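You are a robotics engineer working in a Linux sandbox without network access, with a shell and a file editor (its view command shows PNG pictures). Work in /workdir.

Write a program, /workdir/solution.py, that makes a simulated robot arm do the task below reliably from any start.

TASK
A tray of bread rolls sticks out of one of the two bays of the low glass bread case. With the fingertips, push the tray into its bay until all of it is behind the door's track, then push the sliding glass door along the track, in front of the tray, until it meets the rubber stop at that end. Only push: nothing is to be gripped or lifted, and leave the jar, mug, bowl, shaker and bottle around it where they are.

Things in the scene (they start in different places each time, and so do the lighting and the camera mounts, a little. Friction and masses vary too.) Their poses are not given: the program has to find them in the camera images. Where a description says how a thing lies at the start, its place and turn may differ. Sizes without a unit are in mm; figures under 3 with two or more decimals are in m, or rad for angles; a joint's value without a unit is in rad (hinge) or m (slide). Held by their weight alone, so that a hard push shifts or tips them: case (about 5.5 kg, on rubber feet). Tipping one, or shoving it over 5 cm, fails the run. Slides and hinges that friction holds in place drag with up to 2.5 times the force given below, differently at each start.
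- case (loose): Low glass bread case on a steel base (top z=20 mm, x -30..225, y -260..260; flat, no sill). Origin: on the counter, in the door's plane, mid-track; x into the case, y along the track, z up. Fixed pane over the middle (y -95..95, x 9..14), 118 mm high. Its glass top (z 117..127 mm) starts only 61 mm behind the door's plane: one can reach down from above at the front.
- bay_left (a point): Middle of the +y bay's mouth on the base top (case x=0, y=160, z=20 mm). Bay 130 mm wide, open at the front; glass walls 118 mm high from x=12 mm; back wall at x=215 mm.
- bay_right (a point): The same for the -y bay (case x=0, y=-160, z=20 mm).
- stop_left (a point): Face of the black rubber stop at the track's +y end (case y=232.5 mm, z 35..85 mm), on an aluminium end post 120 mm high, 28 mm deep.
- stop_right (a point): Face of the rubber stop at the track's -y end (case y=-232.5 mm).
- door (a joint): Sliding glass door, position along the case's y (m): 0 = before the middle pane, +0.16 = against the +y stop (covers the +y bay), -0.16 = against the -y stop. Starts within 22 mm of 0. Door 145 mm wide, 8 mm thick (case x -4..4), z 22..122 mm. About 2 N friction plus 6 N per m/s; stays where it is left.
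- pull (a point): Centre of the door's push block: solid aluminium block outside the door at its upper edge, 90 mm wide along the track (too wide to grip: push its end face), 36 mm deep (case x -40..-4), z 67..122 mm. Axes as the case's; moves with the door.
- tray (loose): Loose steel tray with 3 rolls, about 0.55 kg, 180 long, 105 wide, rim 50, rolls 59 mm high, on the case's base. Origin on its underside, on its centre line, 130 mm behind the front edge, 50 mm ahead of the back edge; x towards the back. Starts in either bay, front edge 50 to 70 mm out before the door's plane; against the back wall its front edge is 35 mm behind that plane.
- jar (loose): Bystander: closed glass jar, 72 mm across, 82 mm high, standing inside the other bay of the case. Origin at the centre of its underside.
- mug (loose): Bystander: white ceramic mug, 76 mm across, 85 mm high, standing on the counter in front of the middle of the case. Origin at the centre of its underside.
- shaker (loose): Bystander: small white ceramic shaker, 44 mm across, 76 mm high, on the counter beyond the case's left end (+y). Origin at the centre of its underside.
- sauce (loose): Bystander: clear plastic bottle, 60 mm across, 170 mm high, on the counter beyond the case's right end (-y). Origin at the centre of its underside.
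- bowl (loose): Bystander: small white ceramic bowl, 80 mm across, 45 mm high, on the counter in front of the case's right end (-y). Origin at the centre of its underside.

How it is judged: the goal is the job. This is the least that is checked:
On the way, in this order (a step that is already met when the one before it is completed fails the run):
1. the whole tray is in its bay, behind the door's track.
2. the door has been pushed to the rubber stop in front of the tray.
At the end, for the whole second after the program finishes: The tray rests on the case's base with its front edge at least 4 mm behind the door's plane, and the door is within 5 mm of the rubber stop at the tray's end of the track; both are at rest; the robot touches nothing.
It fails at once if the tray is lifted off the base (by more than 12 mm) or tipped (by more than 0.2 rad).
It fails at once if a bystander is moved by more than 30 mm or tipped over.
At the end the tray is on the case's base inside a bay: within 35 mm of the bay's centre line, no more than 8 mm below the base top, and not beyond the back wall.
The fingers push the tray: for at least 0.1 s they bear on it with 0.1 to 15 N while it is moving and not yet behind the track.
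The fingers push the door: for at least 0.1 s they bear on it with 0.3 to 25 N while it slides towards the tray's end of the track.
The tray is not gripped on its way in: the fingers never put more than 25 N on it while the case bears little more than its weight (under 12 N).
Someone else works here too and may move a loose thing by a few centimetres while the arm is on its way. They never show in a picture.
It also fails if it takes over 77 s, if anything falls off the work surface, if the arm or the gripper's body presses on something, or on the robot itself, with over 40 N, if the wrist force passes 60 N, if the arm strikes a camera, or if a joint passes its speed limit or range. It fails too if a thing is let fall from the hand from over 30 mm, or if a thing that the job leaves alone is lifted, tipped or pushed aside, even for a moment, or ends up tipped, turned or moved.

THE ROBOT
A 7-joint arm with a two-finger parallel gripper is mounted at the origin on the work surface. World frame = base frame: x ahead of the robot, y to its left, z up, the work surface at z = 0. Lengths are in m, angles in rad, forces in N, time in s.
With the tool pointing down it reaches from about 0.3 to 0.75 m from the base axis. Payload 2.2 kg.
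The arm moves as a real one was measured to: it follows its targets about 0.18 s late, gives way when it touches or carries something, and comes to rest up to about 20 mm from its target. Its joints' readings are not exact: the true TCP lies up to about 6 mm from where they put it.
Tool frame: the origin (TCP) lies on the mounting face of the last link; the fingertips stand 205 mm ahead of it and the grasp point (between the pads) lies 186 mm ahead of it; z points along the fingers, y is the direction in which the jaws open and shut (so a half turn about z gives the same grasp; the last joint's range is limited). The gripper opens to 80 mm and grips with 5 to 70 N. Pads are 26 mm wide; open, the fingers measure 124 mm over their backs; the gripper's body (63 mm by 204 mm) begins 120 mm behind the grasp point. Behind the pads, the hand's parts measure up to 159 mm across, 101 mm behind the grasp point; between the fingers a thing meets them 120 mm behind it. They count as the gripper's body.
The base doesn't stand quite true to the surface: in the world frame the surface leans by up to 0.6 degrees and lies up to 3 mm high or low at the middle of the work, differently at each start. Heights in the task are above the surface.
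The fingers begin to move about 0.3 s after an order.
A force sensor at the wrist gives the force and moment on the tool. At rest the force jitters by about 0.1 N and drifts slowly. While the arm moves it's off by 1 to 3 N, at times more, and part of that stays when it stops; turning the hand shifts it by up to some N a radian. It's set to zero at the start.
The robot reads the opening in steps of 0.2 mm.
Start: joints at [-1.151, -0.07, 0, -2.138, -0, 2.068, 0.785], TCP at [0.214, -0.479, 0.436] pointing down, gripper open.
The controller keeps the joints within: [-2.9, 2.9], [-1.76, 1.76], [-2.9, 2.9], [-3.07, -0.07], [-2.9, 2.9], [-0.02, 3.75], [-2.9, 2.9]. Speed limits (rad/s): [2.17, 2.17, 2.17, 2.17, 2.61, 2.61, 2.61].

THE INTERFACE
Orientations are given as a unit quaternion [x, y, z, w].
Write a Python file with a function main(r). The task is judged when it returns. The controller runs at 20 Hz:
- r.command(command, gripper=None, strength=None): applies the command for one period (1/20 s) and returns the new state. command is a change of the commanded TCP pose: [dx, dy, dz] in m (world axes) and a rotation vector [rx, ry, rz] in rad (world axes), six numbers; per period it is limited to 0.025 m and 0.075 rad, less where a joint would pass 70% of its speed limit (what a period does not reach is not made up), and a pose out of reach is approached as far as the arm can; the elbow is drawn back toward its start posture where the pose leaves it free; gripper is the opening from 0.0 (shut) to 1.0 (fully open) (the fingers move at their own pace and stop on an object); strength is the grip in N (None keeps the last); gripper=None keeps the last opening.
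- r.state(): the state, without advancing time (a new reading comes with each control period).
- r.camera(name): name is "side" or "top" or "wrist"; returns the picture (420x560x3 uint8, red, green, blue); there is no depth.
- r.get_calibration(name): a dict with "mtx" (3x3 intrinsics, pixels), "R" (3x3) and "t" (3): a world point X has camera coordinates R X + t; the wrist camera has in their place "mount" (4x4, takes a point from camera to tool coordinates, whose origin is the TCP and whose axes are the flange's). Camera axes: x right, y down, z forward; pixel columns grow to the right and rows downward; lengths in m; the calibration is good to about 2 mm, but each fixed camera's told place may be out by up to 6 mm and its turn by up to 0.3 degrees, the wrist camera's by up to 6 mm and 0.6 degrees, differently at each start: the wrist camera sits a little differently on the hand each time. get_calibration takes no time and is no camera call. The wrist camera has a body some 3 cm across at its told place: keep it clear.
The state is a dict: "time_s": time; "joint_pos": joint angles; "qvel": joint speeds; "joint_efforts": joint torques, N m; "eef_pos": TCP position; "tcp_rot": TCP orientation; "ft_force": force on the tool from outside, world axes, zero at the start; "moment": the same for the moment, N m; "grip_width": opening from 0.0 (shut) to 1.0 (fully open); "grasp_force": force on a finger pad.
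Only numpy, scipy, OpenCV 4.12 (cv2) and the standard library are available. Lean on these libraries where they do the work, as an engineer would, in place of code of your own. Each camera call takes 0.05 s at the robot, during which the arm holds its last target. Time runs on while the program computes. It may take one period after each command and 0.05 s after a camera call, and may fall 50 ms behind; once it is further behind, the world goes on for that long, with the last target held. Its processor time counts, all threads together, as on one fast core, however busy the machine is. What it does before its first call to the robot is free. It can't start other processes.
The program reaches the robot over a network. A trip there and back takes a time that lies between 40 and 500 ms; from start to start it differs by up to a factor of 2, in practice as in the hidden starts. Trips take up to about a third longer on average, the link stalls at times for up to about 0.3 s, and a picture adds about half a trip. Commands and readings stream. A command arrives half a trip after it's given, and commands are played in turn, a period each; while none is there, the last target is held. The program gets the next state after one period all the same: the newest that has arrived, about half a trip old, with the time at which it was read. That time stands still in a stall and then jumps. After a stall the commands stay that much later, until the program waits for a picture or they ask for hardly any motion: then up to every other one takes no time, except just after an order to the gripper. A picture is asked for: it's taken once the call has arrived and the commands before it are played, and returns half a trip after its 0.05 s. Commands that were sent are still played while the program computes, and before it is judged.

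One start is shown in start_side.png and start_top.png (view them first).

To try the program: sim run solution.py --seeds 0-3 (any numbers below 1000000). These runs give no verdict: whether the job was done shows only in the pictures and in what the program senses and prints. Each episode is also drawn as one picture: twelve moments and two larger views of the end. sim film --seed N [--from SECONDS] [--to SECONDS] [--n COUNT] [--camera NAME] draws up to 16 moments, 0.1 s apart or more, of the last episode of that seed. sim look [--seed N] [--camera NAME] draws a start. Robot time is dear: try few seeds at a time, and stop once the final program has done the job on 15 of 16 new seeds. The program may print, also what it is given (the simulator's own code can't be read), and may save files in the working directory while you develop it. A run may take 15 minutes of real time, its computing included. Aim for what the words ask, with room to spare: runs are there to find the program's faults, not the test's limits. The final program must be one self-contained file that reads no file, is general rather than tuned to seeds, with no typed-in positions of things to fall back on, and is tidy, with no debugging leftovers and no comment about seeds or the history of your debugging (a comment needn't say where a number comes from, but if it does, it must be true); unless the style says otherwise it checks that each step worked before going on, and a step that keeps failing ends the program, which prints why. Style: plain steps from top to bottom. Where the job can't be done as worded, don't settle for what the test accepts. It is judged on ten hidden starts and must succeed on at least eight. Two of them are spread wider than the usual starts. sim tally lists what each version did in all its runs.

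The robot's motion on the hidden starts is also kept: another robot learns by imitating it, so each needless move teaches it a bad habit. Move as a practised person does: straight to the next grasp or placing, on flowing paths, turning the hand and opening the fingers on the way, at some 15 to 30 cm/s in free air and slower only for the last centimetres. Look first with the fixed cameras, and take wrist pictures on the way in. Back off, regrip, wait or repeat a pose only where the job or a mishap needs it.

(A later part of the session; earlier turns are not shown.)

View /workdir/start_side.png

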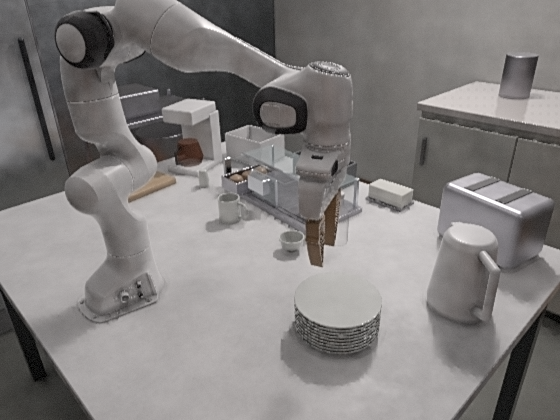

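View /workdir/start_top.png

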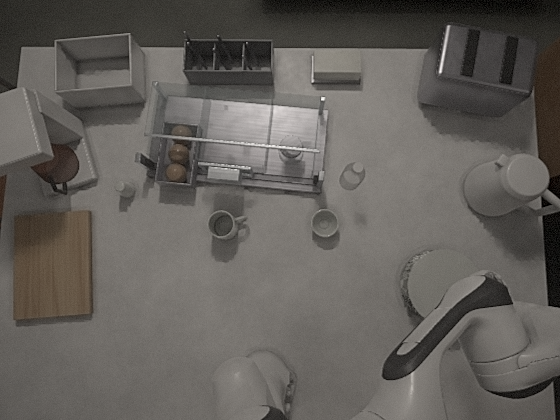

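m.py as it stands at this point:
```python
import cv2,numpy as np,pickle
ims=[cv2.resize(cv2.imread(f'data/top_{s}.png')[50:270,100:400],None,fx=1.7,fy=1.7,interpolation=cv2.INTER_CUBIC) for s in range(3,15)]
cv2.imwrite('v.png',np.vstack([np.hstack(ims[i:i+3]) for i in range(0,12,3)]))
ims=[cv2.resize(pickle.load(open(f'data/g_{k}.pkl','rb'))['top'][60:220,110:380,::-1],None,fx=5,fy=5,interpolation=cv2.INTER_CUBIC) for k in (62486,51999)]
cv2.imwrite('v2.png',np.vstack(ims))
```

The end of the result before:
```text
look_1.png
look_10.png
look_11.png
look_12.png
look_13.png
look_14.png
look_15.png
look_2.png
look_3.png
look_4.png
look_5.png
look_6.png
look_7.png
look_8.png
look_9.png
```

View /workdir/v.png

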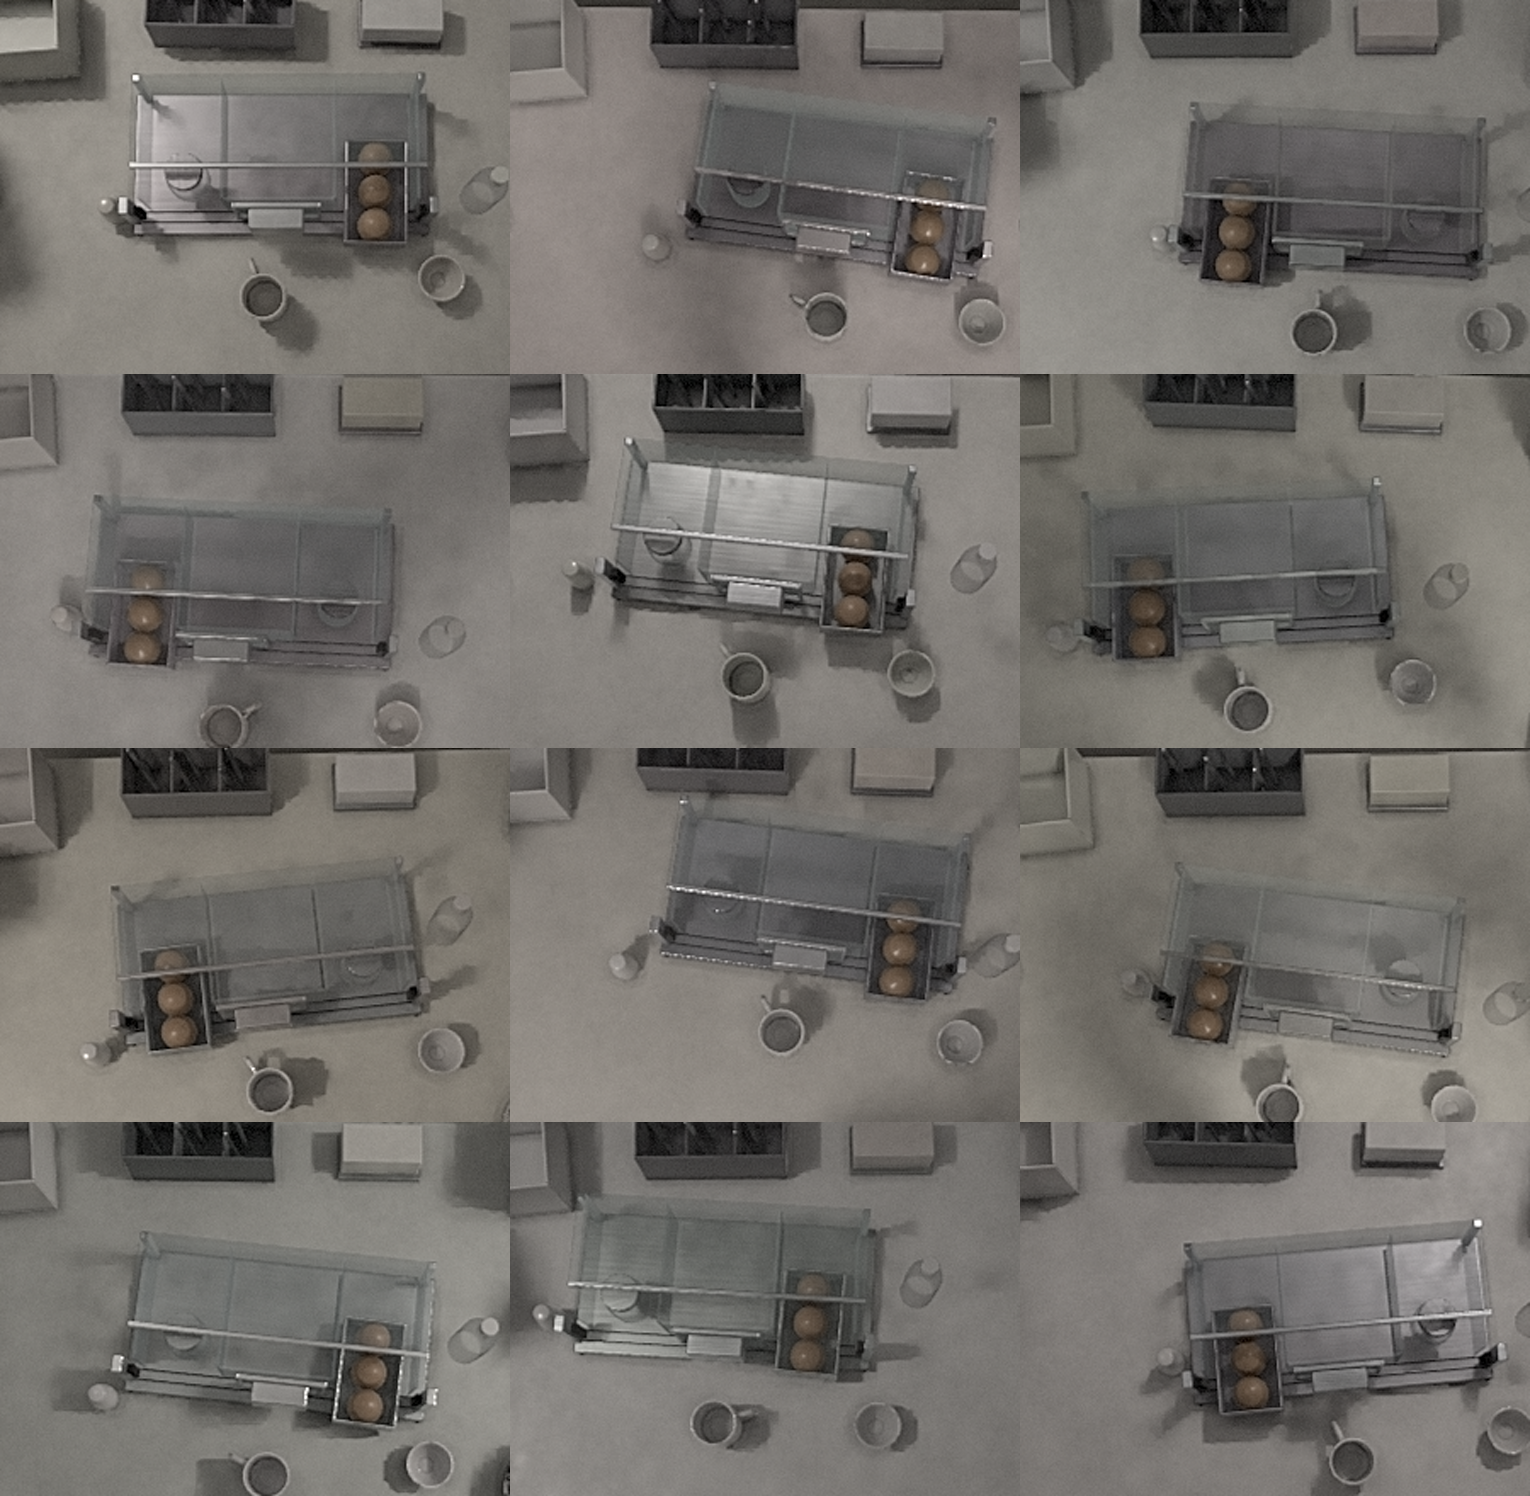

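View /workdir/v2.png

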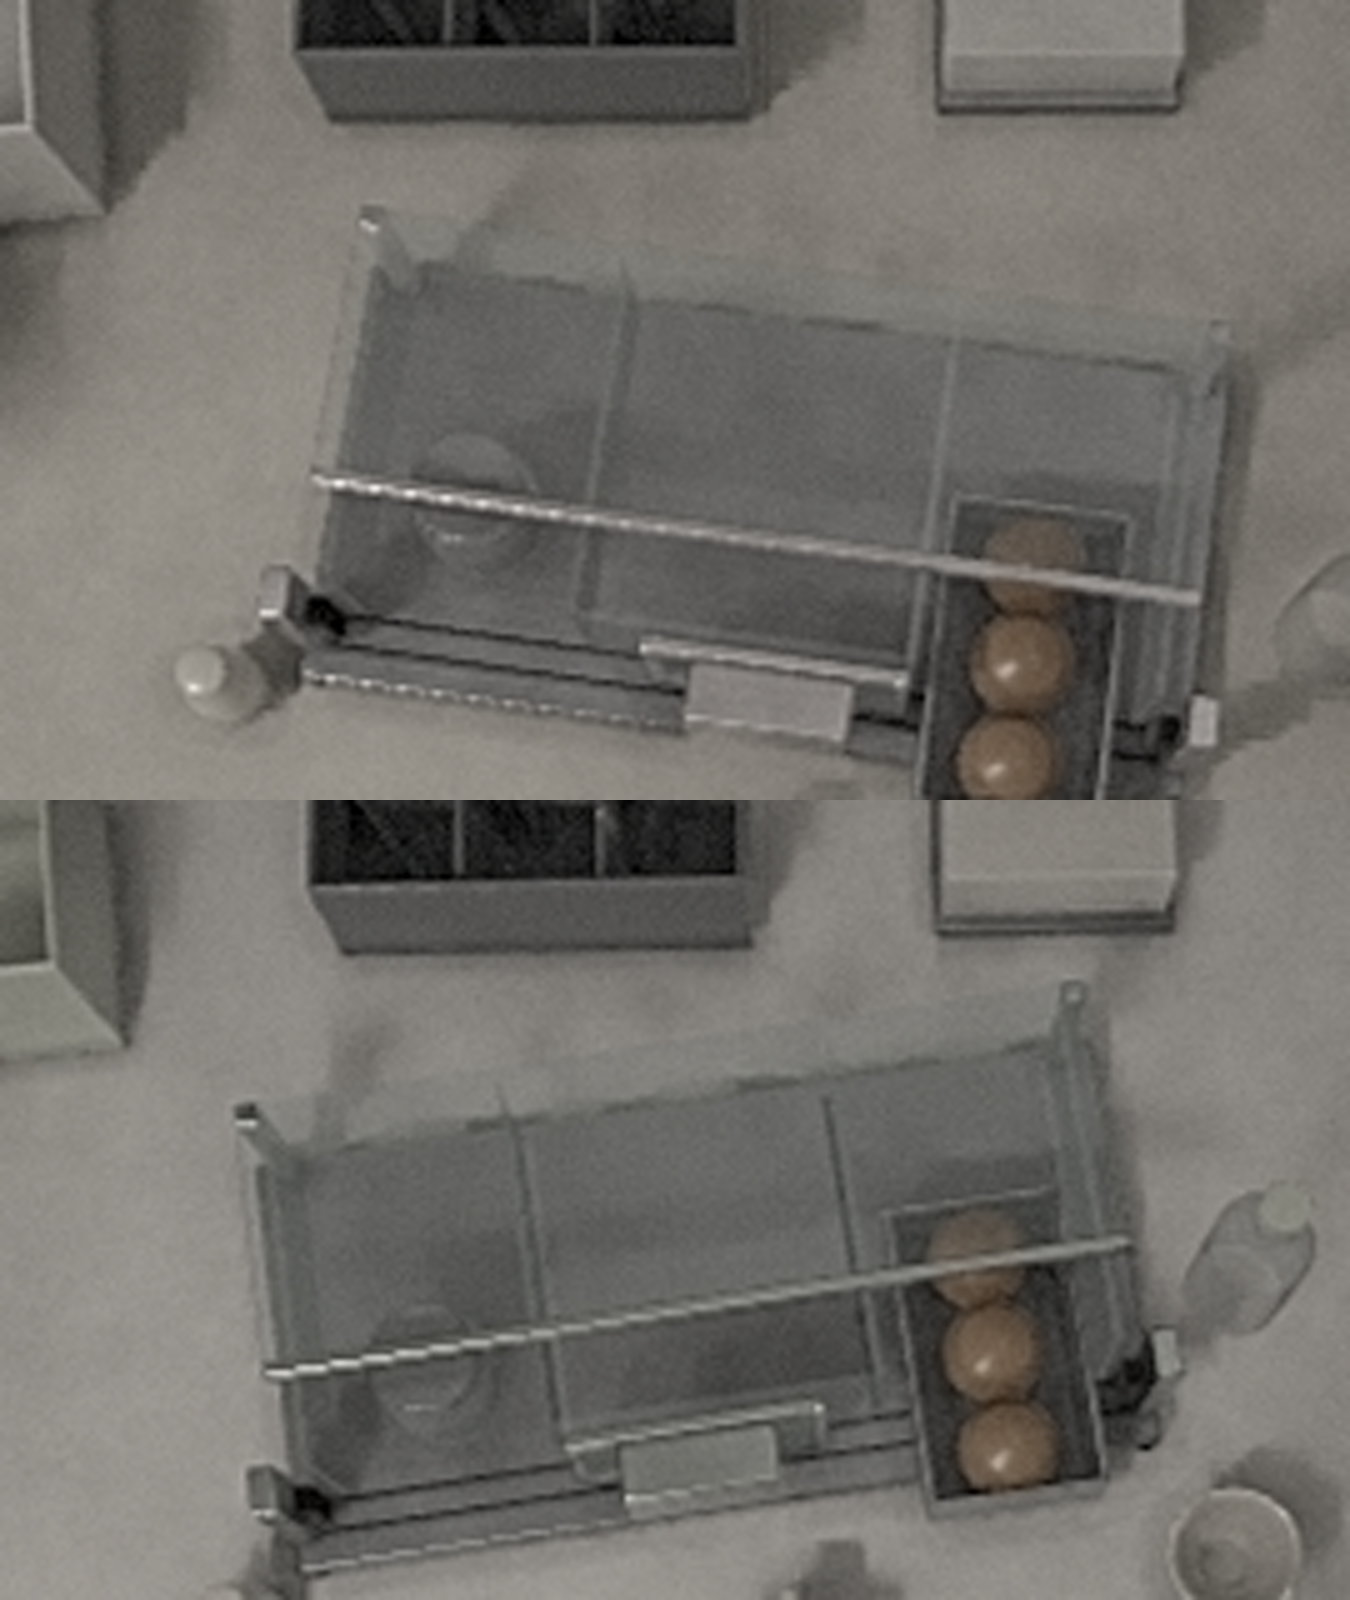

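```bash
cd /workdir; cat > m.py <<'E'
import cv2,numpy as np,pickle
np.set_printoptions(precision=4,suppress=True)
def back(c,uv,z):
    C=-c['R'].T@c['t']; d=c['R'].T@np.linalg.inv(c['mtx'])@np.r_[uv,1]
    return C+d*(z-C[2])/d[2]
for k,pts in ((62486,[(315,480,.127),(1200,600,.127),(345,620,.02),(345,648,.02),(305,680,.02),(690,662,.122),(855,686,.122),(850,738,.122),(686,714,.122),(278,590,.12),(1205,720,.12),(1022,662,.055),(1006,765,.055)]),
              (51999,[(268,575,.127),(1130,440,.127),(335,700,.02),(335,730,.02),(305,770,.02),(622,652,.122),(775,628,.122),(780,678,.122),(628,702,.122),(262,692,.12),(1166,555,.12),(992,552,.055),(1006,648,.055)])):
    d=pickle.load(open(f'data/g_{k}.pkl','rb')); c=d['ctop']; print(-c['R'].T@c['t'], -d['cside']['R'].T@d['cside']['t'])
    P=np.array([back(c,(110+(u+.5)/5-.5,60+(v+.5)/5-.5),z) for u,v,z in pts])
    ey=P[0]-P[1]; ey/=np.linalg.norm(ey); ex=np.array([ey[1],-ey[0],0]); o=(P[9]+P[10])/2
    print(o,np.arctan2(ex[1],ex[0])); print(np.c_[(P-o)@ex,(P-o)@ey])
E
python3 m.py
```

```text
[ 0.3012 -0.0729  1.2156] [-0.3781 -1.0008  0.7343]
[ 0.5085 -0.0101  0.12  ] -0.14617474743885128
[[ 0.0623  0.241 ]
 [ 0.0623 -0.2412]
 [ 0.0064  0.2414]
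 [-0.0101  0.2385]
 [-0.0321  0.2584]
 [-0.008   0.0253]
 [-0.0087 -0.0643]
 [-0.037  -0.0655]
 [-0.0362  0.0232]
 [ 0.0008  0.2523]
 [-0.0008 -0.2523]
 [ 0.0296 -0.1548]
 [-0.0303 -0.1533]]
[ 0.2938 -0.0549  1.2353] [-0.3724 -0.9819  0.7584]
[0.5242 0.0182 0.12  ] 0.13902523315575568
[[ 0.0641  0.2381]
 [ 0.0641 -0.2416]
 [ 0.0114  0.2345]
 [-0.0066  0.2367]
 [-0.0276  0.2572]
 [-0.0081  0.053 ]
 [-0.0082 -0.0316]
 [-0.0361 -0.0301]
 [-0.0361  0.0538]
 [ 0.0016  0.2508]
 [-0.0016 -0.2508]
 [ 0.0302 -0.1631]
 [-0.0273 -0.1616]]
```

```bash
cd /workdir; cat > exp1.py <<'E'
import numpy as np, cv2, pickle
from scipy.spatial.transform import Rotation as Ro
def main(r):
    log=[];pics=[]
    s=r.state(); cmd=s['eef_pos'].copy(); R0=Ro.from_quat(s['tcp_rot']); st={'p':cmd,'R':R0}
    o=np.array([.5085,-.0101,0]); yaw=-.146; Rc=Ro.from_euler('z',yaw)
    W=lambda x,y,z:o+Rc.apply([x,y,z+.205])
    Rt=Rc*Ro.from_euler('x',np.pi)
    def go(p,T,lin=False,fmax=99,hold=12):
        p0=st['p'].copy();rv=(Rt*st['R'].inv()).as_rotvec();n=int(T*20);a0=0
        for i in range(1,n+1+hold):
            u=min(1,i/n);a=u if lin else u**3*(10-15*u+6*u*u)
            s=r.command(np.r_[(p-p0)*(a-a0),rv*(a-a0)],gripper=0.0,strength=20);st['p']=p0+(p-p0)*a;a0=a
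            log.append((st['p'].copy(),s))
            if np.linalg.norm(s['ft_force'])>fmax:break
        st['R']=Rt
    def pic():
        s0=r.state();im=r.camera('wrist');s=r.state();pics.append((im,s,r.camera('top')));print(s0['time_s'],s['time_s'],(s['eef_pos']-st['p'])*1000,(Ro.from_quat(s['tcp_rot'])*Rt.inv()).as_rotvec(),s['ft_force'])
    go(W(-.1,-.16,.2),2.5);pic()
    go(W(-.1,-.16,.12),1);pic()
    go(W(-.1,-.16,.05),1);pic()
    go(W(.05,-.16,.05),4,True,10);go(st['p'],.05);pic()
    go(W(-.06,-.16,.06),1,hold=0);go(W(-.06,-.16,.16),1);pic()
    go(W(-.03,.07,.16),1.5);pic()
    go(W(-.03,.07,.095),1);pic()
    go(W(-.03,-.14,.095),5,True,14);go(st['p'],.05);pic()
    go(W(-.03,-.08,.10),.7,hold=0);go(W(-.05,-.08,.16),1);pic()
    pickle.dump((log,pics,r.get_calibration('wrist'),r.get_calibration('top')),open('data/exp1.pkl','wb'))
E
sim run exp1.py --seeds 0
cat > m.py <<'E'
import cv2,numpy as np,pickle
log,pics,cw,ct=pickle.load(open('data/exp1.pkl','rb'))
ims=[p[0][...,::-1] for p in pics]
cv2.imwrite('v.png',np.vstack([np.hstack(ims[i:i+3]) for i in range(0,9,3)]))
ims=[p[2][...,::-1] for p in pics]
cv2.imwrite('v2.png',np.vstack([np.hstack(ims[i:i+3]) for i in range(0,9,3)]))
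E
python3 m.py
```

View /workdir/v.png

View /workdir/v2.png

```text
seed 0: ran (37.71 s)
  peaks (forces smoothed over 0.04 s; joint_speed as a share of its limit): {'wrist_N': 19.16, 'joint_speed': 0.27}
  printed:
    2.9167 3.5 [ 3.87515184  1.18099939 -1.01313793] [ 0.00963602  0.0120702  -0.01718051] [-1.87986098 -0.38217275 -0.12986475]
    5.6917 6.225 [ 0.45128515  1.07898627 -0.6598813 ] [0.01536543 0.00517097 0.00150361] [-1.78329376 -0.53893405 -0.20572716]
    8.4083 9.0583 [-0.49630823  0.6071741  -1.14392319] [0.01614084 0.00483659 0.01015264] [-1.88944402 -0.59148587  0.11750431]
    14.4833 15.1 [-23.65714833   4.28728027  -1.52463398] [0.02442985 0.03718555 0.00963029] [-14.00445485   1.68371584   5.52447959]
    18.2917 18.875 [ 1.74009395  5.0499777  -5.05587472] [ 0.00190019 -0.01180382 -0.01242967] [-1.81831065 -0.68356541 -0.32101672]
    21.4833 22.1 [-4.96482604 -0.29344693 -3.49456802] [-8.93810451e-05 -1.48688551e-02  1.74469030e-02] [-1.82013934 -0.38080832 -0.06810169]
    24.0583 25.025 [ 0.99807648  0.69095214 -1.84714732] [0.01268392 0.01375353 0.01169706] [-1.68909412 -0.53175477 -0.02051863]
    31.5667 32.275 [ 9.80752986 37.4578204  -5.44976299] [ 0.02094285  0.0122345  -0.00138742] [-2.51169047 18.41407512  3.12091198]
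    35.1667 35.7333 [ 7.05782661  0.14460675 -5.43116057] [ 0.01520597 -0.0066011   0.01324502] [-1.71476975 -0.68182428 -0.12585505]
seed 0 drawn, picture: /workdir/pics/film_3_0.png
1 run
```

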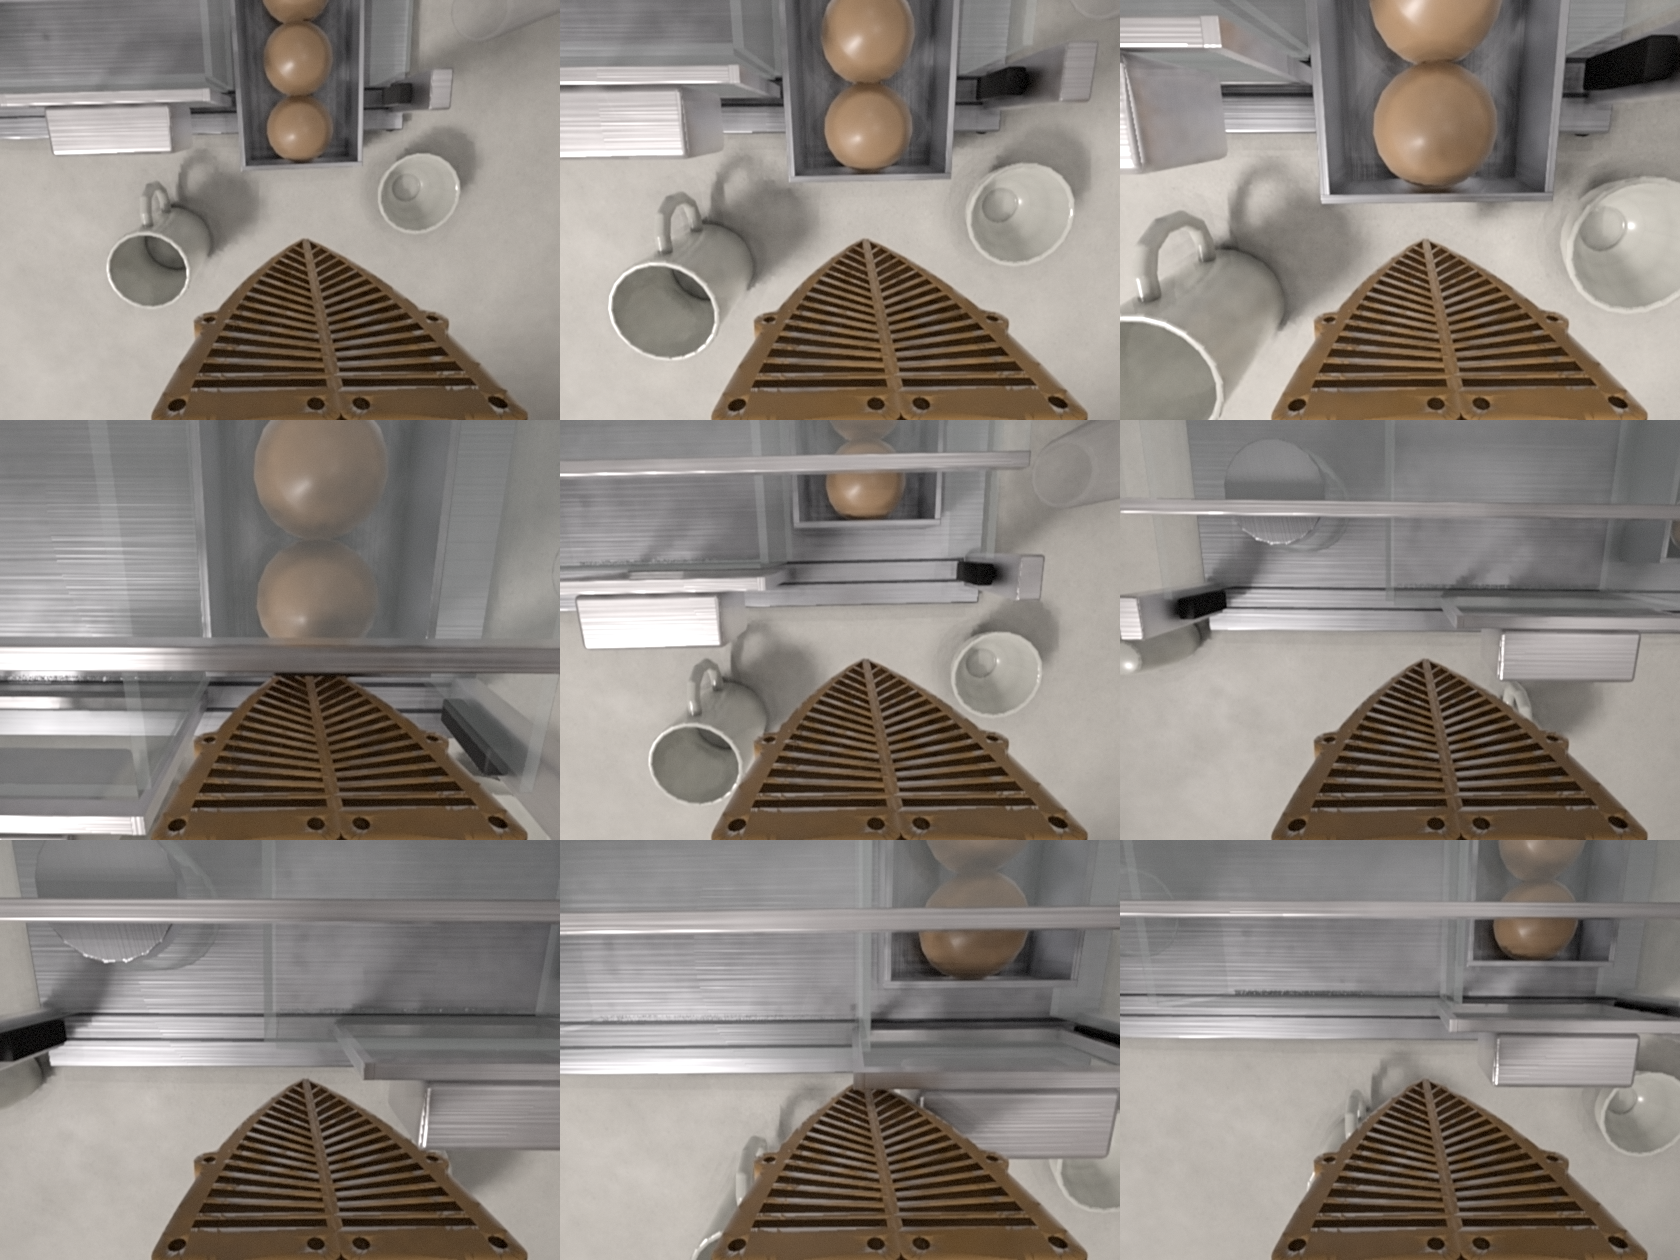

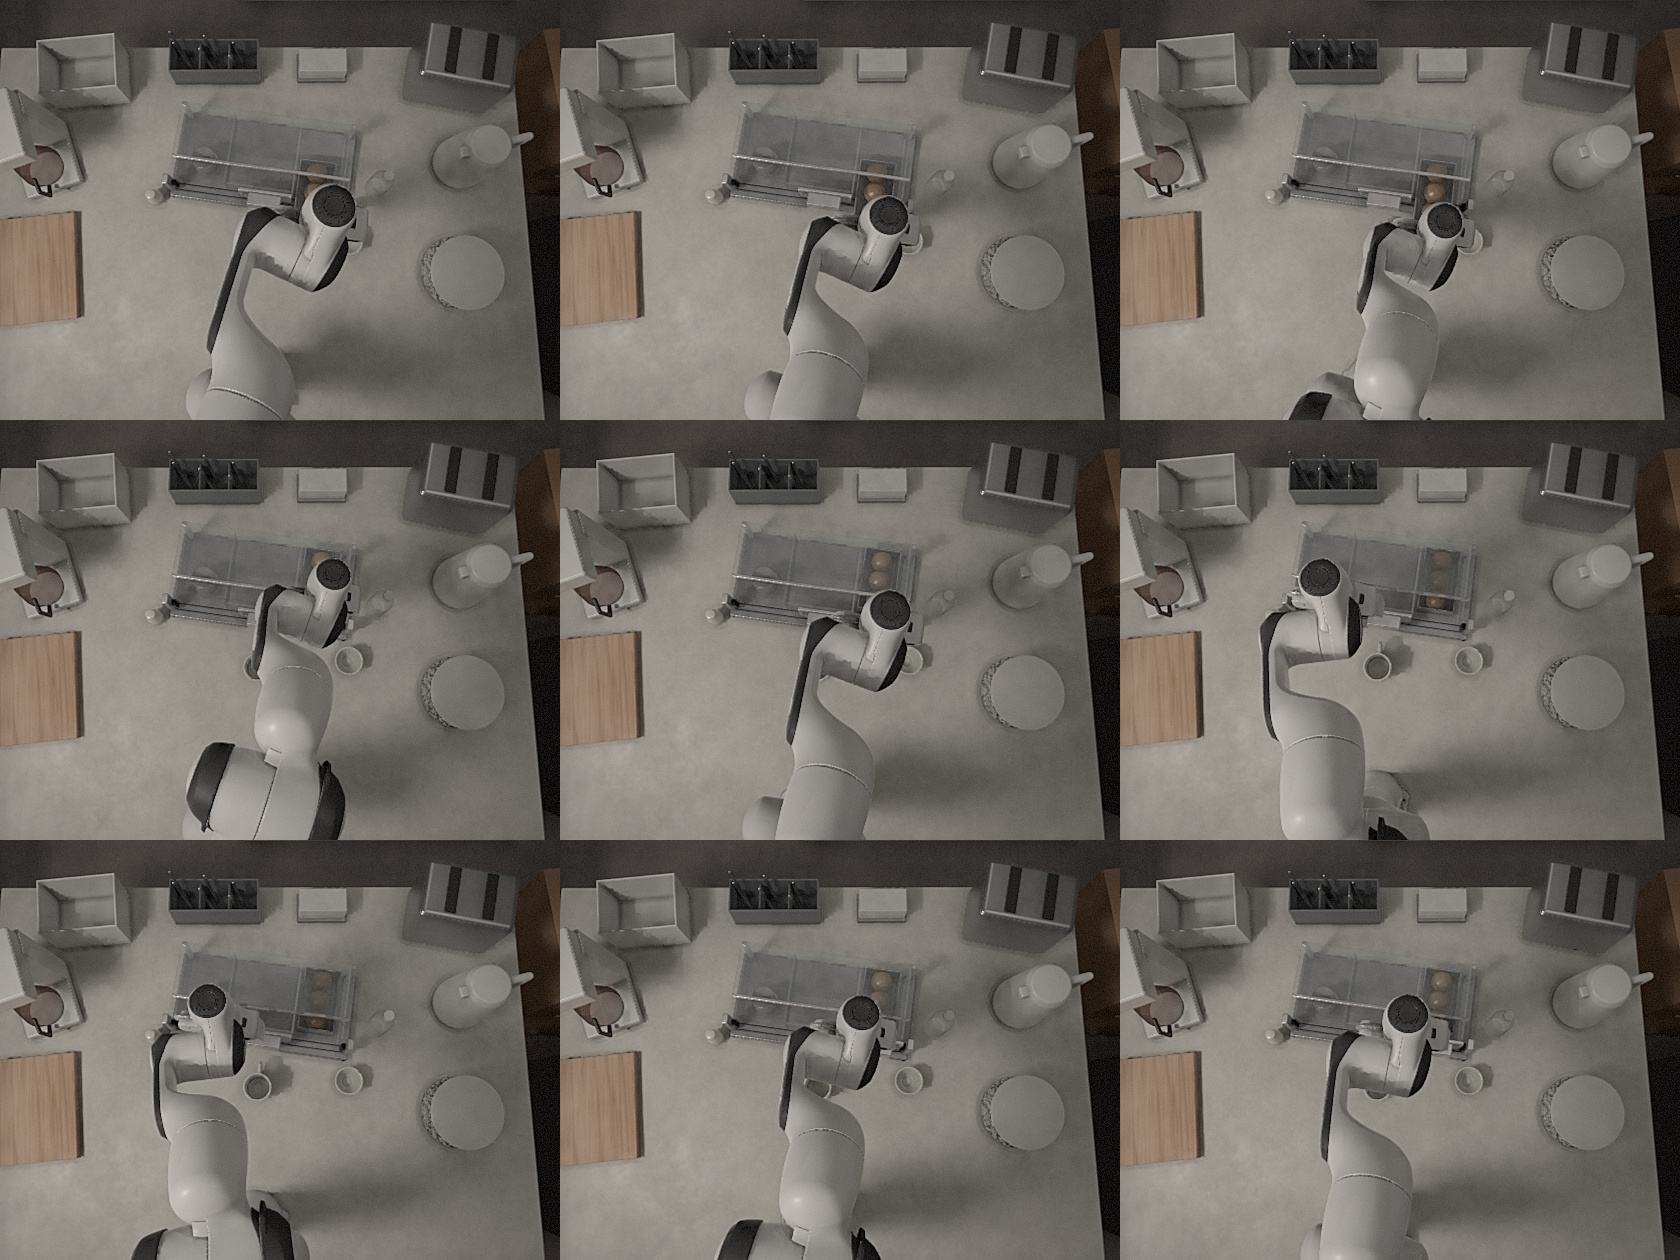

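```bash
cd /workdir; cat > m.py <<'E'
import cv2,numpy as np,pickle
from scipy.spatial.transform import Rotation as Ro
np.set_printoptions(precision=1,suppress=True,linewidth=200)
log,pics,cw,ct=pickle.load(open('data/exp1.pkl','rb'))
o=np.array([.5085,-.0101,0]);Rc=Ro.from_euler('z',-.146).inv()
for i,(p,s) in enumerate(log):
    if i%4: continue
    tip=s['eef_pos']+Ro.from_quat(s['tcp_rot']).apply([0,0,.205])
    print(i,'%.2f'%s['time_s'],Rc.apply(p-o-[0,0,.205])*1000,Rc.apply(s['eef_pos']-o-[0,0,.205])*1000,Rc.apply(tip-o)*1000,Rc.apply(s['ft_force']),'%.2f'%s['grip_width'])
E
python3 m.py
```

View /workdir/pics/film_3_0.png

```text
0 0.00 [-223.1 -507.2  229.7] [-223.1 -507.2  229.7] [-223.4 -506.6  229.7] [0. 0. 0.] 1.00
4 0.07 [-222.  -504.2  229.5] [-223.1 -507.2  229.7] [-223.4 -506.6  229.7] [ 0.1 -0.  -0.1] 1.00
8 0.27 [-217.7 -492.   228.4] [-223.1 -507.2  229.7] [-223.4 -506.6  229.7] [ 0.  -0.1 -0.1] 1.00
12 0.46 [-209.  -467.5  226.3] [-223.1 -507.2  229.7] [-223.4 -506.6  229.7] [-0.  -0.2  0. ] 1.00
16 0.66 [-196.  -430.9  223.2] [-221.  -505.1  228.3] [-221.7 -504.   228.3] [-0.6 -0.2  0.3] 0.83
20 0.89 [-179.7 -384.8  219.3] [-210.1 -491.   222.8] [-212.5 -487.9  222.8] [-0.5 -1.2 -1.2] 0.55
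24 1.10 [-161.5 -333.6  214.9] [-196.1 -461.5  220.1] [-200.  -457.9  220.1] [-0.3 -0.5 -0.4] 0.29
28 1.26 [-143.4 -282.4  210.5] [-183.2 -429.2  218.5] [-188.3 -426.4  218.6] [-1.1 -0.4 -0.2] 0.09
32 1.44 [-127.1 -236.3  206.5] [-166.3 -383.9  215.6] [-171.7 -381.5  215.7] [-0.3 -1.4 -0.2] 0.01
36 1.70 [-114.1 -199.7  203.4] [-142.5 -314.   210.3] [-147.8 -312.2  210.4] [-1.   0.  -0.2] 0.01
40 1.88 [-105.4 -175.2  201.3] [-128.1 -268.3  206.7] [-133.2 -267.3  206.7] [-0.6 -0.1 -0.1] 0.01
44 2.08 [-101.1 -163.   200.3] [-113.9 -221.8  202.7] [-118.8 -221.7  202.8] [-1.6 -0.1 -0.2] 0.01
48 2.30 [-100. -160.  200.] [-103.2 -186.8  199.6] [-107.9 -187.5  199.7] [-1.5  0.7  0.3] 0.01
52 2.45 [-100. -160.  200.] [ -99.  -171.5  198.8] [-103.4 -172.6  198.8] [-1.7  0.2 -0.3] 0.01
56 2.68 [-100. -160.  200.] [ -96.  -160.   198.5] [-100.1 -161.4  198.6] [-1.7 -0.5 -0.5] 0.01
60 2.91 [-100. -160.  200.] [ -95.7 -158.   198.5] [ -99.4 -159.   198.6] [-1.6 -0.9 -0.2] 0.01
64 4.16 [-100.  -160.   197.9] [ -96.4 -158.3  199. ] [ -99.1 -156.5  199. ] [-1.9 -0.9 -0.1] 0.01
68 4.38 [-100.  -160.   181.2] [ -96.4 -158.3  199. ] [ -99.1 -156.5  199. ] [-1.8 -0.8 -0.2] 0.01
72 4.61 [-100.  -160.   152.5] [ -96.5 -158.3  198.9] [ -99.  -156.4  198.9] [-1.9 -0.7  0.1] 0.01
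76 4.82 [-100.  -160.   128.3] [ -97.7 -158.   195.2] [ -99.2 -155.8  195.3] [-1.6 -0.9  0.2] 0.01
80 4.98 [-100.  -160.   120.1] [ -99.7 -157.6  183.3] [ -99.8 -155.8  183.3] [-1.  -0.8  1. ] 0.01
84 5.23 [-100. -160.  120.] [-100.9 -157.8  147.6] [-100.8 -156.1  147.6] [-1.2 -1.4 -0.6] 0.01
88 5.42 [-100. -160.  120.] [-100.6 -158.4  126. ] [-101.5 -156.   126. ] [-2.1 -0.5 -1.5] 0.01
92 5.64 [-100. -160.  120.] [ -99.7 -158.8  119. ] [-101.5 -155.9  119.1] [-2.1 -0.7 -0.2] 0.01
96 6.95 [-100.  -160.   118.1] [ -99.7 -158.9  119.4] [-101.2 -155.9  119.4] [-1.7 -0.6 -0.1] 0.01
100 7.16 [-100.  -160.   103.5] [ -99.7 -158.9  119.4] [-101.2 -155.9  119.4] [-1.6 -0.6 -0.2] 0.01
104 7.36 [-100.  -160.    78.5] [ -99.7 -158.9  119.4] [-101.2 -155.9  119.4] [-1.6 -0.7 -0.2] 0.01
108 7.55 [-100.  -160.    57.2] [ -99.8 -159.   118.4] [-100.6 -156.2  118.4] [-1.2 -0.4  0.3] 0.01
112 7.76 [-100.  -160.    50.1] [-100.8 -158.9  104.3] [-100.3 -156.7  104.3] [-2.  -0.4  0.9] 0.01
116 7.96 [-100. -160.   50.] [-101.5 -159.2   78.5] [-101.1 -156.9   78.5] [-2.  -0.6 -0.3] 0.01
120 8.14 [-100. -160.   50.] [-101.  -159.6   57.9] [-101.7 -156.8   57.9] [-2.2 -1.1 -0.6] 0.01
124 8.36 [-100. -160.   50.] [-100.7 -159.7   48.8] [-102.3 -156.5   48.9] [-1.8 -1.2 -0.2] 0.01
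128 9.72 [ -94.4 -160.    50. ] [-100.6 -159.5   48.9] [-102.1 -156.4   48.9] [-1.8 -0.9  0.1] 0.01
132 9.91 [ -86.9 -160.    50. ] [-100.6 -159.5   48.9] [-102.1 -156.4   48.9] [-1.8 -1.   0.1] 0.01
136 10.10 [ -79.4 -160.    50. ] [-100.4 -159.2   49. ] [-101.6 -156.2   49. ] [-1.6 -0.8  0.2] 0.01
140 10.32 [ -71.9 -160.    50. ] [ -98.5 -158.1   50.1] [ -99.  -155.4   50.1] [-1.5 -0.8  0.1] 0.01
144 10.47 [ -64.4 -160.    50. ] [ -94.7 -157.7   51.1] [ -94.4 -155.3   51.1] [-1.6 -0.5  0. ] 0.01
148 10.70 [ -56.9 -160.    50. ] [ -86.9 -157.6   51.2] [ -85.8 -155.3   51.2] [-1.2 -0.9  0.5] 0.01
152 10.92 [ -49.4 -160.    50. ] [ -78.6 -157.7   50.6] [ -76.9 -155.4   50.6] [-1.3 -0.9 -0.3] 0.01
156 11.12 [ -41.9 -160.    50. ] [ -72.6 -157.7   49.5] [ -70.7 -155.5   49.5] [-3.6 -1.3  0.2] 0.01
160 11.33 [ -34.4 -160.    50. ] [ -65.  -157.7   49.3] [ -62.5 -155.6   49.3] [-3.7 -1.   0.3] 0.01
164 11.52 [ -26.9 -160.    50. ] [ -58.  -157.7   49.3] [ -55.4 -155.6   49.4] [-3.2 -0.9  0. ] 0.01
168 11.72 [ -19.4 -160.    50. ] [ -50.2 -157.8   49.4] [ -47.6 -155.5   49.4] [-2.8 -1.1  1. ] 0.01
172 11.93 [ -11.9 -160.    50. ] [ -42.7 -157.8   49.4] [ -40.1 -155.5   49.4] [-2.6 -1.   0.7] 0.01
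176 12.12 [  -4.4 -160.    50. ] [ -35.5 -157.9   49.3] [ -32.9 -155.4   49.3] [-3.  -0.9  0.7] 0.01
180 12.32 [   3.1 -160.    50. ] [ -27.7 -157.9   49.2] [ -25.1 -155.4   49.2] [-3.4 -0.3  0.6] 0.01
184 12.52 [  10.6 -160.    50. ] [ -20.5 -157.9   49.2] [ -18.  -155.3   49.2] [-3.1 -0.2  0.3] 0.01
188 12.64 [  18.1 -160.    50. ] [ -15.8 -157.9   49.2] [ -13.3 -155.3   49.2] [-3.5 -0.6  0.6] 0.01
192 12.93 [  25.6 -160.    50. ] [  -5.1 -158.    49.1] [  -2.7 -155.2   49.1] [-3.  -1.2  0.3] 0.01
196 13.11 [  33.1 -160.    50. ] [   1.7 -158.    49.1] [   4.2 -155.2   49.1] [-3.2 -0.4  0.5] 0.01
200 13.31 [  40.6 -160.    50. ] [   9.3 -158.    49. ] [  11.7 -155.1   49.1] [-3.1 -1.   0.3] 0.01
204 13.53 [  48.1 -160.    50. ] [  16.7 -158.3   48.7] [  18.3 -155.3   48.7] [-6.3 -0.4  2.1] 0.01
208 13.72 [  50. -160.   50.] [  19.6 -158.7   48.2] [  18.2 -155.3   48.2] [-8.7 -0.7  2.6] 0.01
212 13.93 [  50. -160.   50.] [  22.5 -159.    48.3] [  18.  -155.3   48.4] [-11.9  -0.9   4.2] 0.01
216 14.12 [  50. -160.   50.] [  25.2 -159.3   48.5] [  17.8 -155.3   48.6] [-14.   -0.4   5.3] 0.01
220 14.32 [  50. -160.   50.] [  25.9 -159.4   48.5] [  17.7 -155.4   48.7] [-14.1  -0.4   5.4] 0.01
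224 15.74 [  49.9 -160.    50. ] [  26.  -159.2   48.5] [  17.7 -155.4   48.7] [-14.1  -0.5   5.5] 0.01
228 15.90 [  38.6 -160.    51. ] [  26.  -159.2   48.5] [  17.7 -155.4   48.7] [-14.1  -0.5   5.4] 0.01
232 16.12 [   5.2 -160.    54.1] [  26.  -159.2   48.5] [  17.7 -155.4   48.7] [-14.   -0.4   5.4] 0.01
236 16.32 [ -34.1 -160.    57.6] [  26.  -159.2   48.5] [  17.7 -155.4   48.7] [-13.8  -0.    5.4] 0.01
240 16.52 [ -57.1 -160.    59.7] [  24.7 -159.4   47.4] [  17.  -155.7   47.6] [-3.6  0.   1. ] 0.01
244 16.74 [ -60.  -160.    60.1] [   5.8 -160.2   44.8] [   2.1 -157.9   44.9] [-1.  -0.3 -0.4] 0.01
248 16.92 [ -60.  -160.    70.4] [ -24.1 -159.5   48. ] [ -28.3 -157.6   48.1] [-1.9 -0.9 -0.9] 0.01
252 17.13 [ -60.  -160.   100.7] [ -49.2 -157.    54.4] [ -52.7 -155.3   54.5] [-2.5 -0.5  0.9] 0.01
256 17.32 [ -60.  -160.   136.5] [ -53.9 -156.1   56.7] [ -56.8 -154.5   56.7] [-2.  -0.8 -0.4] 0.01
260 17.55 [ -60.  -160.   157.3] [ -53.8 -156.1   68.3] [ -54.1 -155.    68.3] [-1.7 -0.1 -2.1] 0.01
264 17.67 [ -60. -160.  160.] [ -54.9 -155.8   84.4] [ -55.4 -154.7   84.4] [-2.6 -0.1 -1.1] 0.01
268 17.92 [ -60. -160.  160.] [ -56.3 -155.4  132.4] [ -55.4 -154.4  132.4] [-1.3  0.3  0.6] 0.01
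272 18.14 [ -60. -160.  160.] [ -58.7 -154.8  154.2] [ -56.2 -154.1  154.2] [-2.2 -0.8  0.6] 0.01
276 19.45 [ -60.  -159.9  160. ] [ -59.  -154.8  154.9] [ -56.7 -154.   155. ] [-1.7 -0.9 -0.2] 0.01
280 19.64 [ -58.9 -151.8  160. ] [ -59.  -154.7  154.9] [ -56.7 -154.   155. ] [-1.7 -0.8 -0.2] 0.01
284 19.81 [ -55.1 -122.5  160. ] [ -59.  -154.8  154.9] [ -56.7 -154.   155. ] [-1.5 -0.8 -0.3] 0.01
288 20.04 [-48.7 -73.4 160. ] [ -59.  -154.6  154.9] [ -56.7 -153.8  154.9] [-1.8 -1.2 -0.2] 0.01
292 20.24 [-41.3 -16.6 160. ] [ -58.  -149.2  154.9] [ -55.9 -148.8  154.9] [-2.3 -2.1 -0.3] 0.01
296 20.46 [-34.9  32.5 160. ] [ -53.1 -117.6  154.7] [ -51.3 -118.5  154.8] [-2.2 -1.6 -0.2] 0.01
300 20.65 [-31.1  61.8 160. ] [-49.5 -65.9 155. ] [-47.5 -67.6 155. ] [-1.1 -1.5 -0.8] 0.01
304 20.84 [-30.   69.9 160. ] [-47.1 -10.  157.8] [-43.3 -12.4 157.8] [-2.  -0.2  0.3] 0.01
308 21.01 [-30.  70. 160.] [-43.7  30.3 158.6] [-39.1  28.1 158.7] [-2.6  0.2 -0.3] 0.01
312 21.24 [-30.  70. 160.] [-38.4  62.9 157.3] [-34.4  62.  157.3] [-0.9  0.   0.1] 0.01
316 21.46 [-30.  70. 160.] [-35.4  69.4 156.2] [-32.1  69.2 156.2] [-1.7 -0.3 -0.3] 0.01
320 22.82 [-30.   70.  158.3] [-34.8  68.9 156.5] [-31.8  69.3 156.5] [-1.7 -0.5 -0.3] 0.01
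324 22.98 [-30.   70.  144.7] [-34.8  68.9 156.5] [-31.8  69.3 156.5] [-1.7 -0.6 -0.2] 0.01
328 23.24 [-30.   70.  121.4] [-34.8  68.9 156.4] [-31.9  69.4 156.4] [-1.9 -0.7  0. ] 0.01
332 23.43 [-30.   70.  101.7] [-34.7  69.1 152.5] [-33.4  69.7 152.5] [-1.8 -0.6  0.9] 0.01
336 23.61 [-30.   70.   95.1] [-32.6  69.9 140.3] [-33.4  71.  140.3] [-1.3 -0.7  0. ] 0.01
340 23.81 [-30.  70.  95.] [-30.4  70.4 116.1] [-32.2  72.5 116.1] [-0.7 -0.3 -0.5] 0.01
344 24.03 [-30.  70.  95.] [-29.5  70.5  96. ] [-32.6  72.8  96. ] [-2.  -0.7 -1. ] 0.01
348 24.06 [-30.  70.  95.] [-29.3  70.5  95. ] [-32.5  72.8  95. ] [-1.8 -0.6 -1.2] 0.01
352 25.62 [-30.   63.7  95. ] [-29.1  70.8  93.2] [-32.3  72.9  93.2] [-1.7 -0.9  0. ] 0.01
356 25.78 [-30.   55.3  95. ] [-29.1  70.8  93.1] [-32.3  72.9  93.2] [-1.6 -0.7  0. ] 0.01
360 26.06 [-30.   46.9  95. ] [-28.8  69.6  93.1] [-31.9  71.7  93.2] [-2.  -0.7  0.3] 0.01
364 26.26 [-30.   38.5  95. ] [-27.6  65.4  93.1] [-30.7  67.4  93.2] [-1.8 -0.8 -0.2] 0.01
368 26.48 [-30.   30.1  95. ] [-26.7  59.7  92.5] [-29.9  61.4  92.5] [-1.7 -0.9 -0. ] 0.01
372 26.66 [-30.   21.7  95. ] [-25.9  53.   91.4] [-29.4  54.2  91.4] [-1.9  0.1  0.2] 0.01
376 26.86 [-30.   13.3  95. ] [-25.1  45.5  90.2] [-28.8  46.5  90.2] [-2.4 -0.8 -0.1] 0.01
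380 26.92 [-30.    4.9  95. ] [-24.9  43.3  89.8] [-28.6  44.3  89.9] [-1.8 -0.4 -0.3] 0.01
384 27.23 [-30.   -3.5  95. ] [-25.1  38.9  89.7] [-28.6  39.9  89.7] [-2.3  4.3 -0. ] 0.01
388 27.47 [-30.  -11.9  95. ] [-25.1  30.2  89.6] [-28.7  31.   89.6] [-2.6  4.1  0.6] 0.01
392 27.66 [-30.  -20.3  95. ] [-25.1  22.3  89.6] [-28.7  23.   89.6] [-2.5  4.1  0.2] 0.01
396 27.87 [-30.  -28.7  95. ] [-25.   13.3  89.5] [-28.7  14.   89.5] [-2.6  3.4  0.3] 0.01
400 28.06 [-30.  -37.1  95. ] [-24.9   5.   89.5] [-28.7   5.8  89.5] [-2.2  3.6  0.6] 0.01
404 28.25 [-30.  -45.5  95. ] [-24.9  -3.1  89.4] [-28.7  -2.3  89.4] [-2.8  3.6 -0.2] 0.01
408 28.42 [-30.  -53.9  95. ] [-24.8 -10.2  89.4] [-28.8  -9.4  89.4] [-3.   3.6  0.7] 0.01
412 28.42 [-30.  -62.3  95. ] [-24.8 -10.2  89.4] [-28.8  -9.4  89.4] [-3.   3.6  0.7] 0.01
416 28.83 [-30.  -70.7  95. ] [-24.7 -28.   89.3] [-28.8 -27.1  89.3] [-2.8  3.3 -0.1] 0.01
420 29.02 [-30.  -79.1  95. ] [-24.7 -34.8  89.2] [-28.8 -33.9  89.3] [-2.3  4.   0.6] 0.01
424 29.27 [-30.  -87.5  95. ] [-24.7 -44.7  89.2] [-28.9 -43.7  89.2] [-2.7  3.8  0.3] 0.01
428 29.46 [-30.  -95.9  95. ] [-24.7 -52.7  89.1] [-28.9 -51.7  89.2] [-2.9  3.9  0.4] 0.01
432 29.62 [ -30.  -104.3   95. ] [-24.6 -59.9  89.1] [-28.9 -58.8  89.2] [-3.1  4.2 -0.5] 0.01
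436 29.78 [ -30.  -112.7   95. ] [-24.7 -66.7  89.1] [-28.9 -65.5  89.1] [-3.1  4.6  0.7] 0.01
440 30.06 [ -30.  -121.1   95. ] [-24.8 -78.3  89.1] [-28.9 -77.1  89.2] [-2.2  3.5 -0. ] 0.01
444 30.15 [ -30.  -129.5   95. ] [-24.9 -82.2  89.2] [-28.9 -80.9  89.2] [-2.3  3.7  0.2] 0.01
448 30.47 [ -30.  -137.9   95. ] [-25.4 -95.6  89.3] [-28.9 -94.2  89.4] [-1.3  3.6 -0.5] 0.01
452 30.58 [ -30. -140.   95.] [-25.5 -99.   89.4] [-28.9 -97.4  89.4] [-1.5  8.8  0.3] 0.01
456 30.85 [ -30. -140.   95.] [-25.6 -99.3  89.4] [-29.  -97.7  89.4] [-3.2 13.   1.3] 0.01
460 31.05 [ -30. -140.   95.] [ -25.7 -100.5   89.5] [-28.9 -97.7  89.5] [-4.5 16.8  2.5] 0.01
464 31.24 [ -30. -140.   95.] [ -25.7 -101.4   89.5] [-28.8 -97.6  89.6] [-5.1 18.1  2.9] 0.01
468 31.47 [ -30. -140.   95.] [ -25.7 -101.5   89.5] [-28.8 -97.6  89.6] [-5.2 17.9  3.1] 0.01
472 32.95 [ -30.  -138.6   95.1] [ -25.7 -101.5   89.5] [-28.8 -97.6  89.6] [-5.1 17.9  3.2] 0.01
476 33.17 [ -30.  -117.9   96.8] [ -25.7 -101.5   89.6] [-28.8 -97.6  89.6] [-5.1 17.8  3.2] 0.01
480 33.33 [-30.  -88.7  99.3] [ -25.7 -101.5   89.6] [-28.8 -97.6  89.6] [-5.  17.4  3.1] 0.01
484 33.56 [-30. -80. 100.] [ -25.8 -100.7   89.6] [-28.9 -96.8  89.7] [-3.8  6.4  1.1] 0.01
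488 33.75 [-31.2 -80.  103.5] [-25.5 -97.5  90.8] [-28.1 -94.1  90.9] [-1.4 -1.7 -0.7] 0.01
492 33.96 [-36.3 -80.  119. ] [-24.6 -83.7  93.1] [-26.3 -80.5  93.1] [-1.7 -0.4  0.3] 0.01
496 34.16 [-43.7 -80.  141. ] [-24.4 -79.9  93.9] [-25.8 -76.8  93.9] [-1.7 -1.1  0. ] 0.01
500 34.33 [-48.8 -80.  156.5] [-24.3 -79.9  96.7] [-24.6 -76.8  96.7] [-1.3 -0.6 -1.1] 0.01
504 34.55 [-50. -80. 160.] [-27.7 -79.7 113. ] [-28.  -76.5 113. ] [-2.4 -0.4  0.2] 0.01
508 34.76 [-50. -80. 160.] [-34.5 -79.2 137.9] [-34.4 -76.  137.9] [-0.9 -0.5  1.1] 0.01
512 34.97 [-50. -80. 160.] [-40.3 -78.9 151.5] [-39.2 -75.7 151.6] [-1.8 -1.2 -0.2] 0.01
516 35.17 [-50. -80. 160.] [-42.5 -78.8 155.3] [-41.3 -75.6 155.3] [-1.7 -0.7 -0.2] 0.01
```

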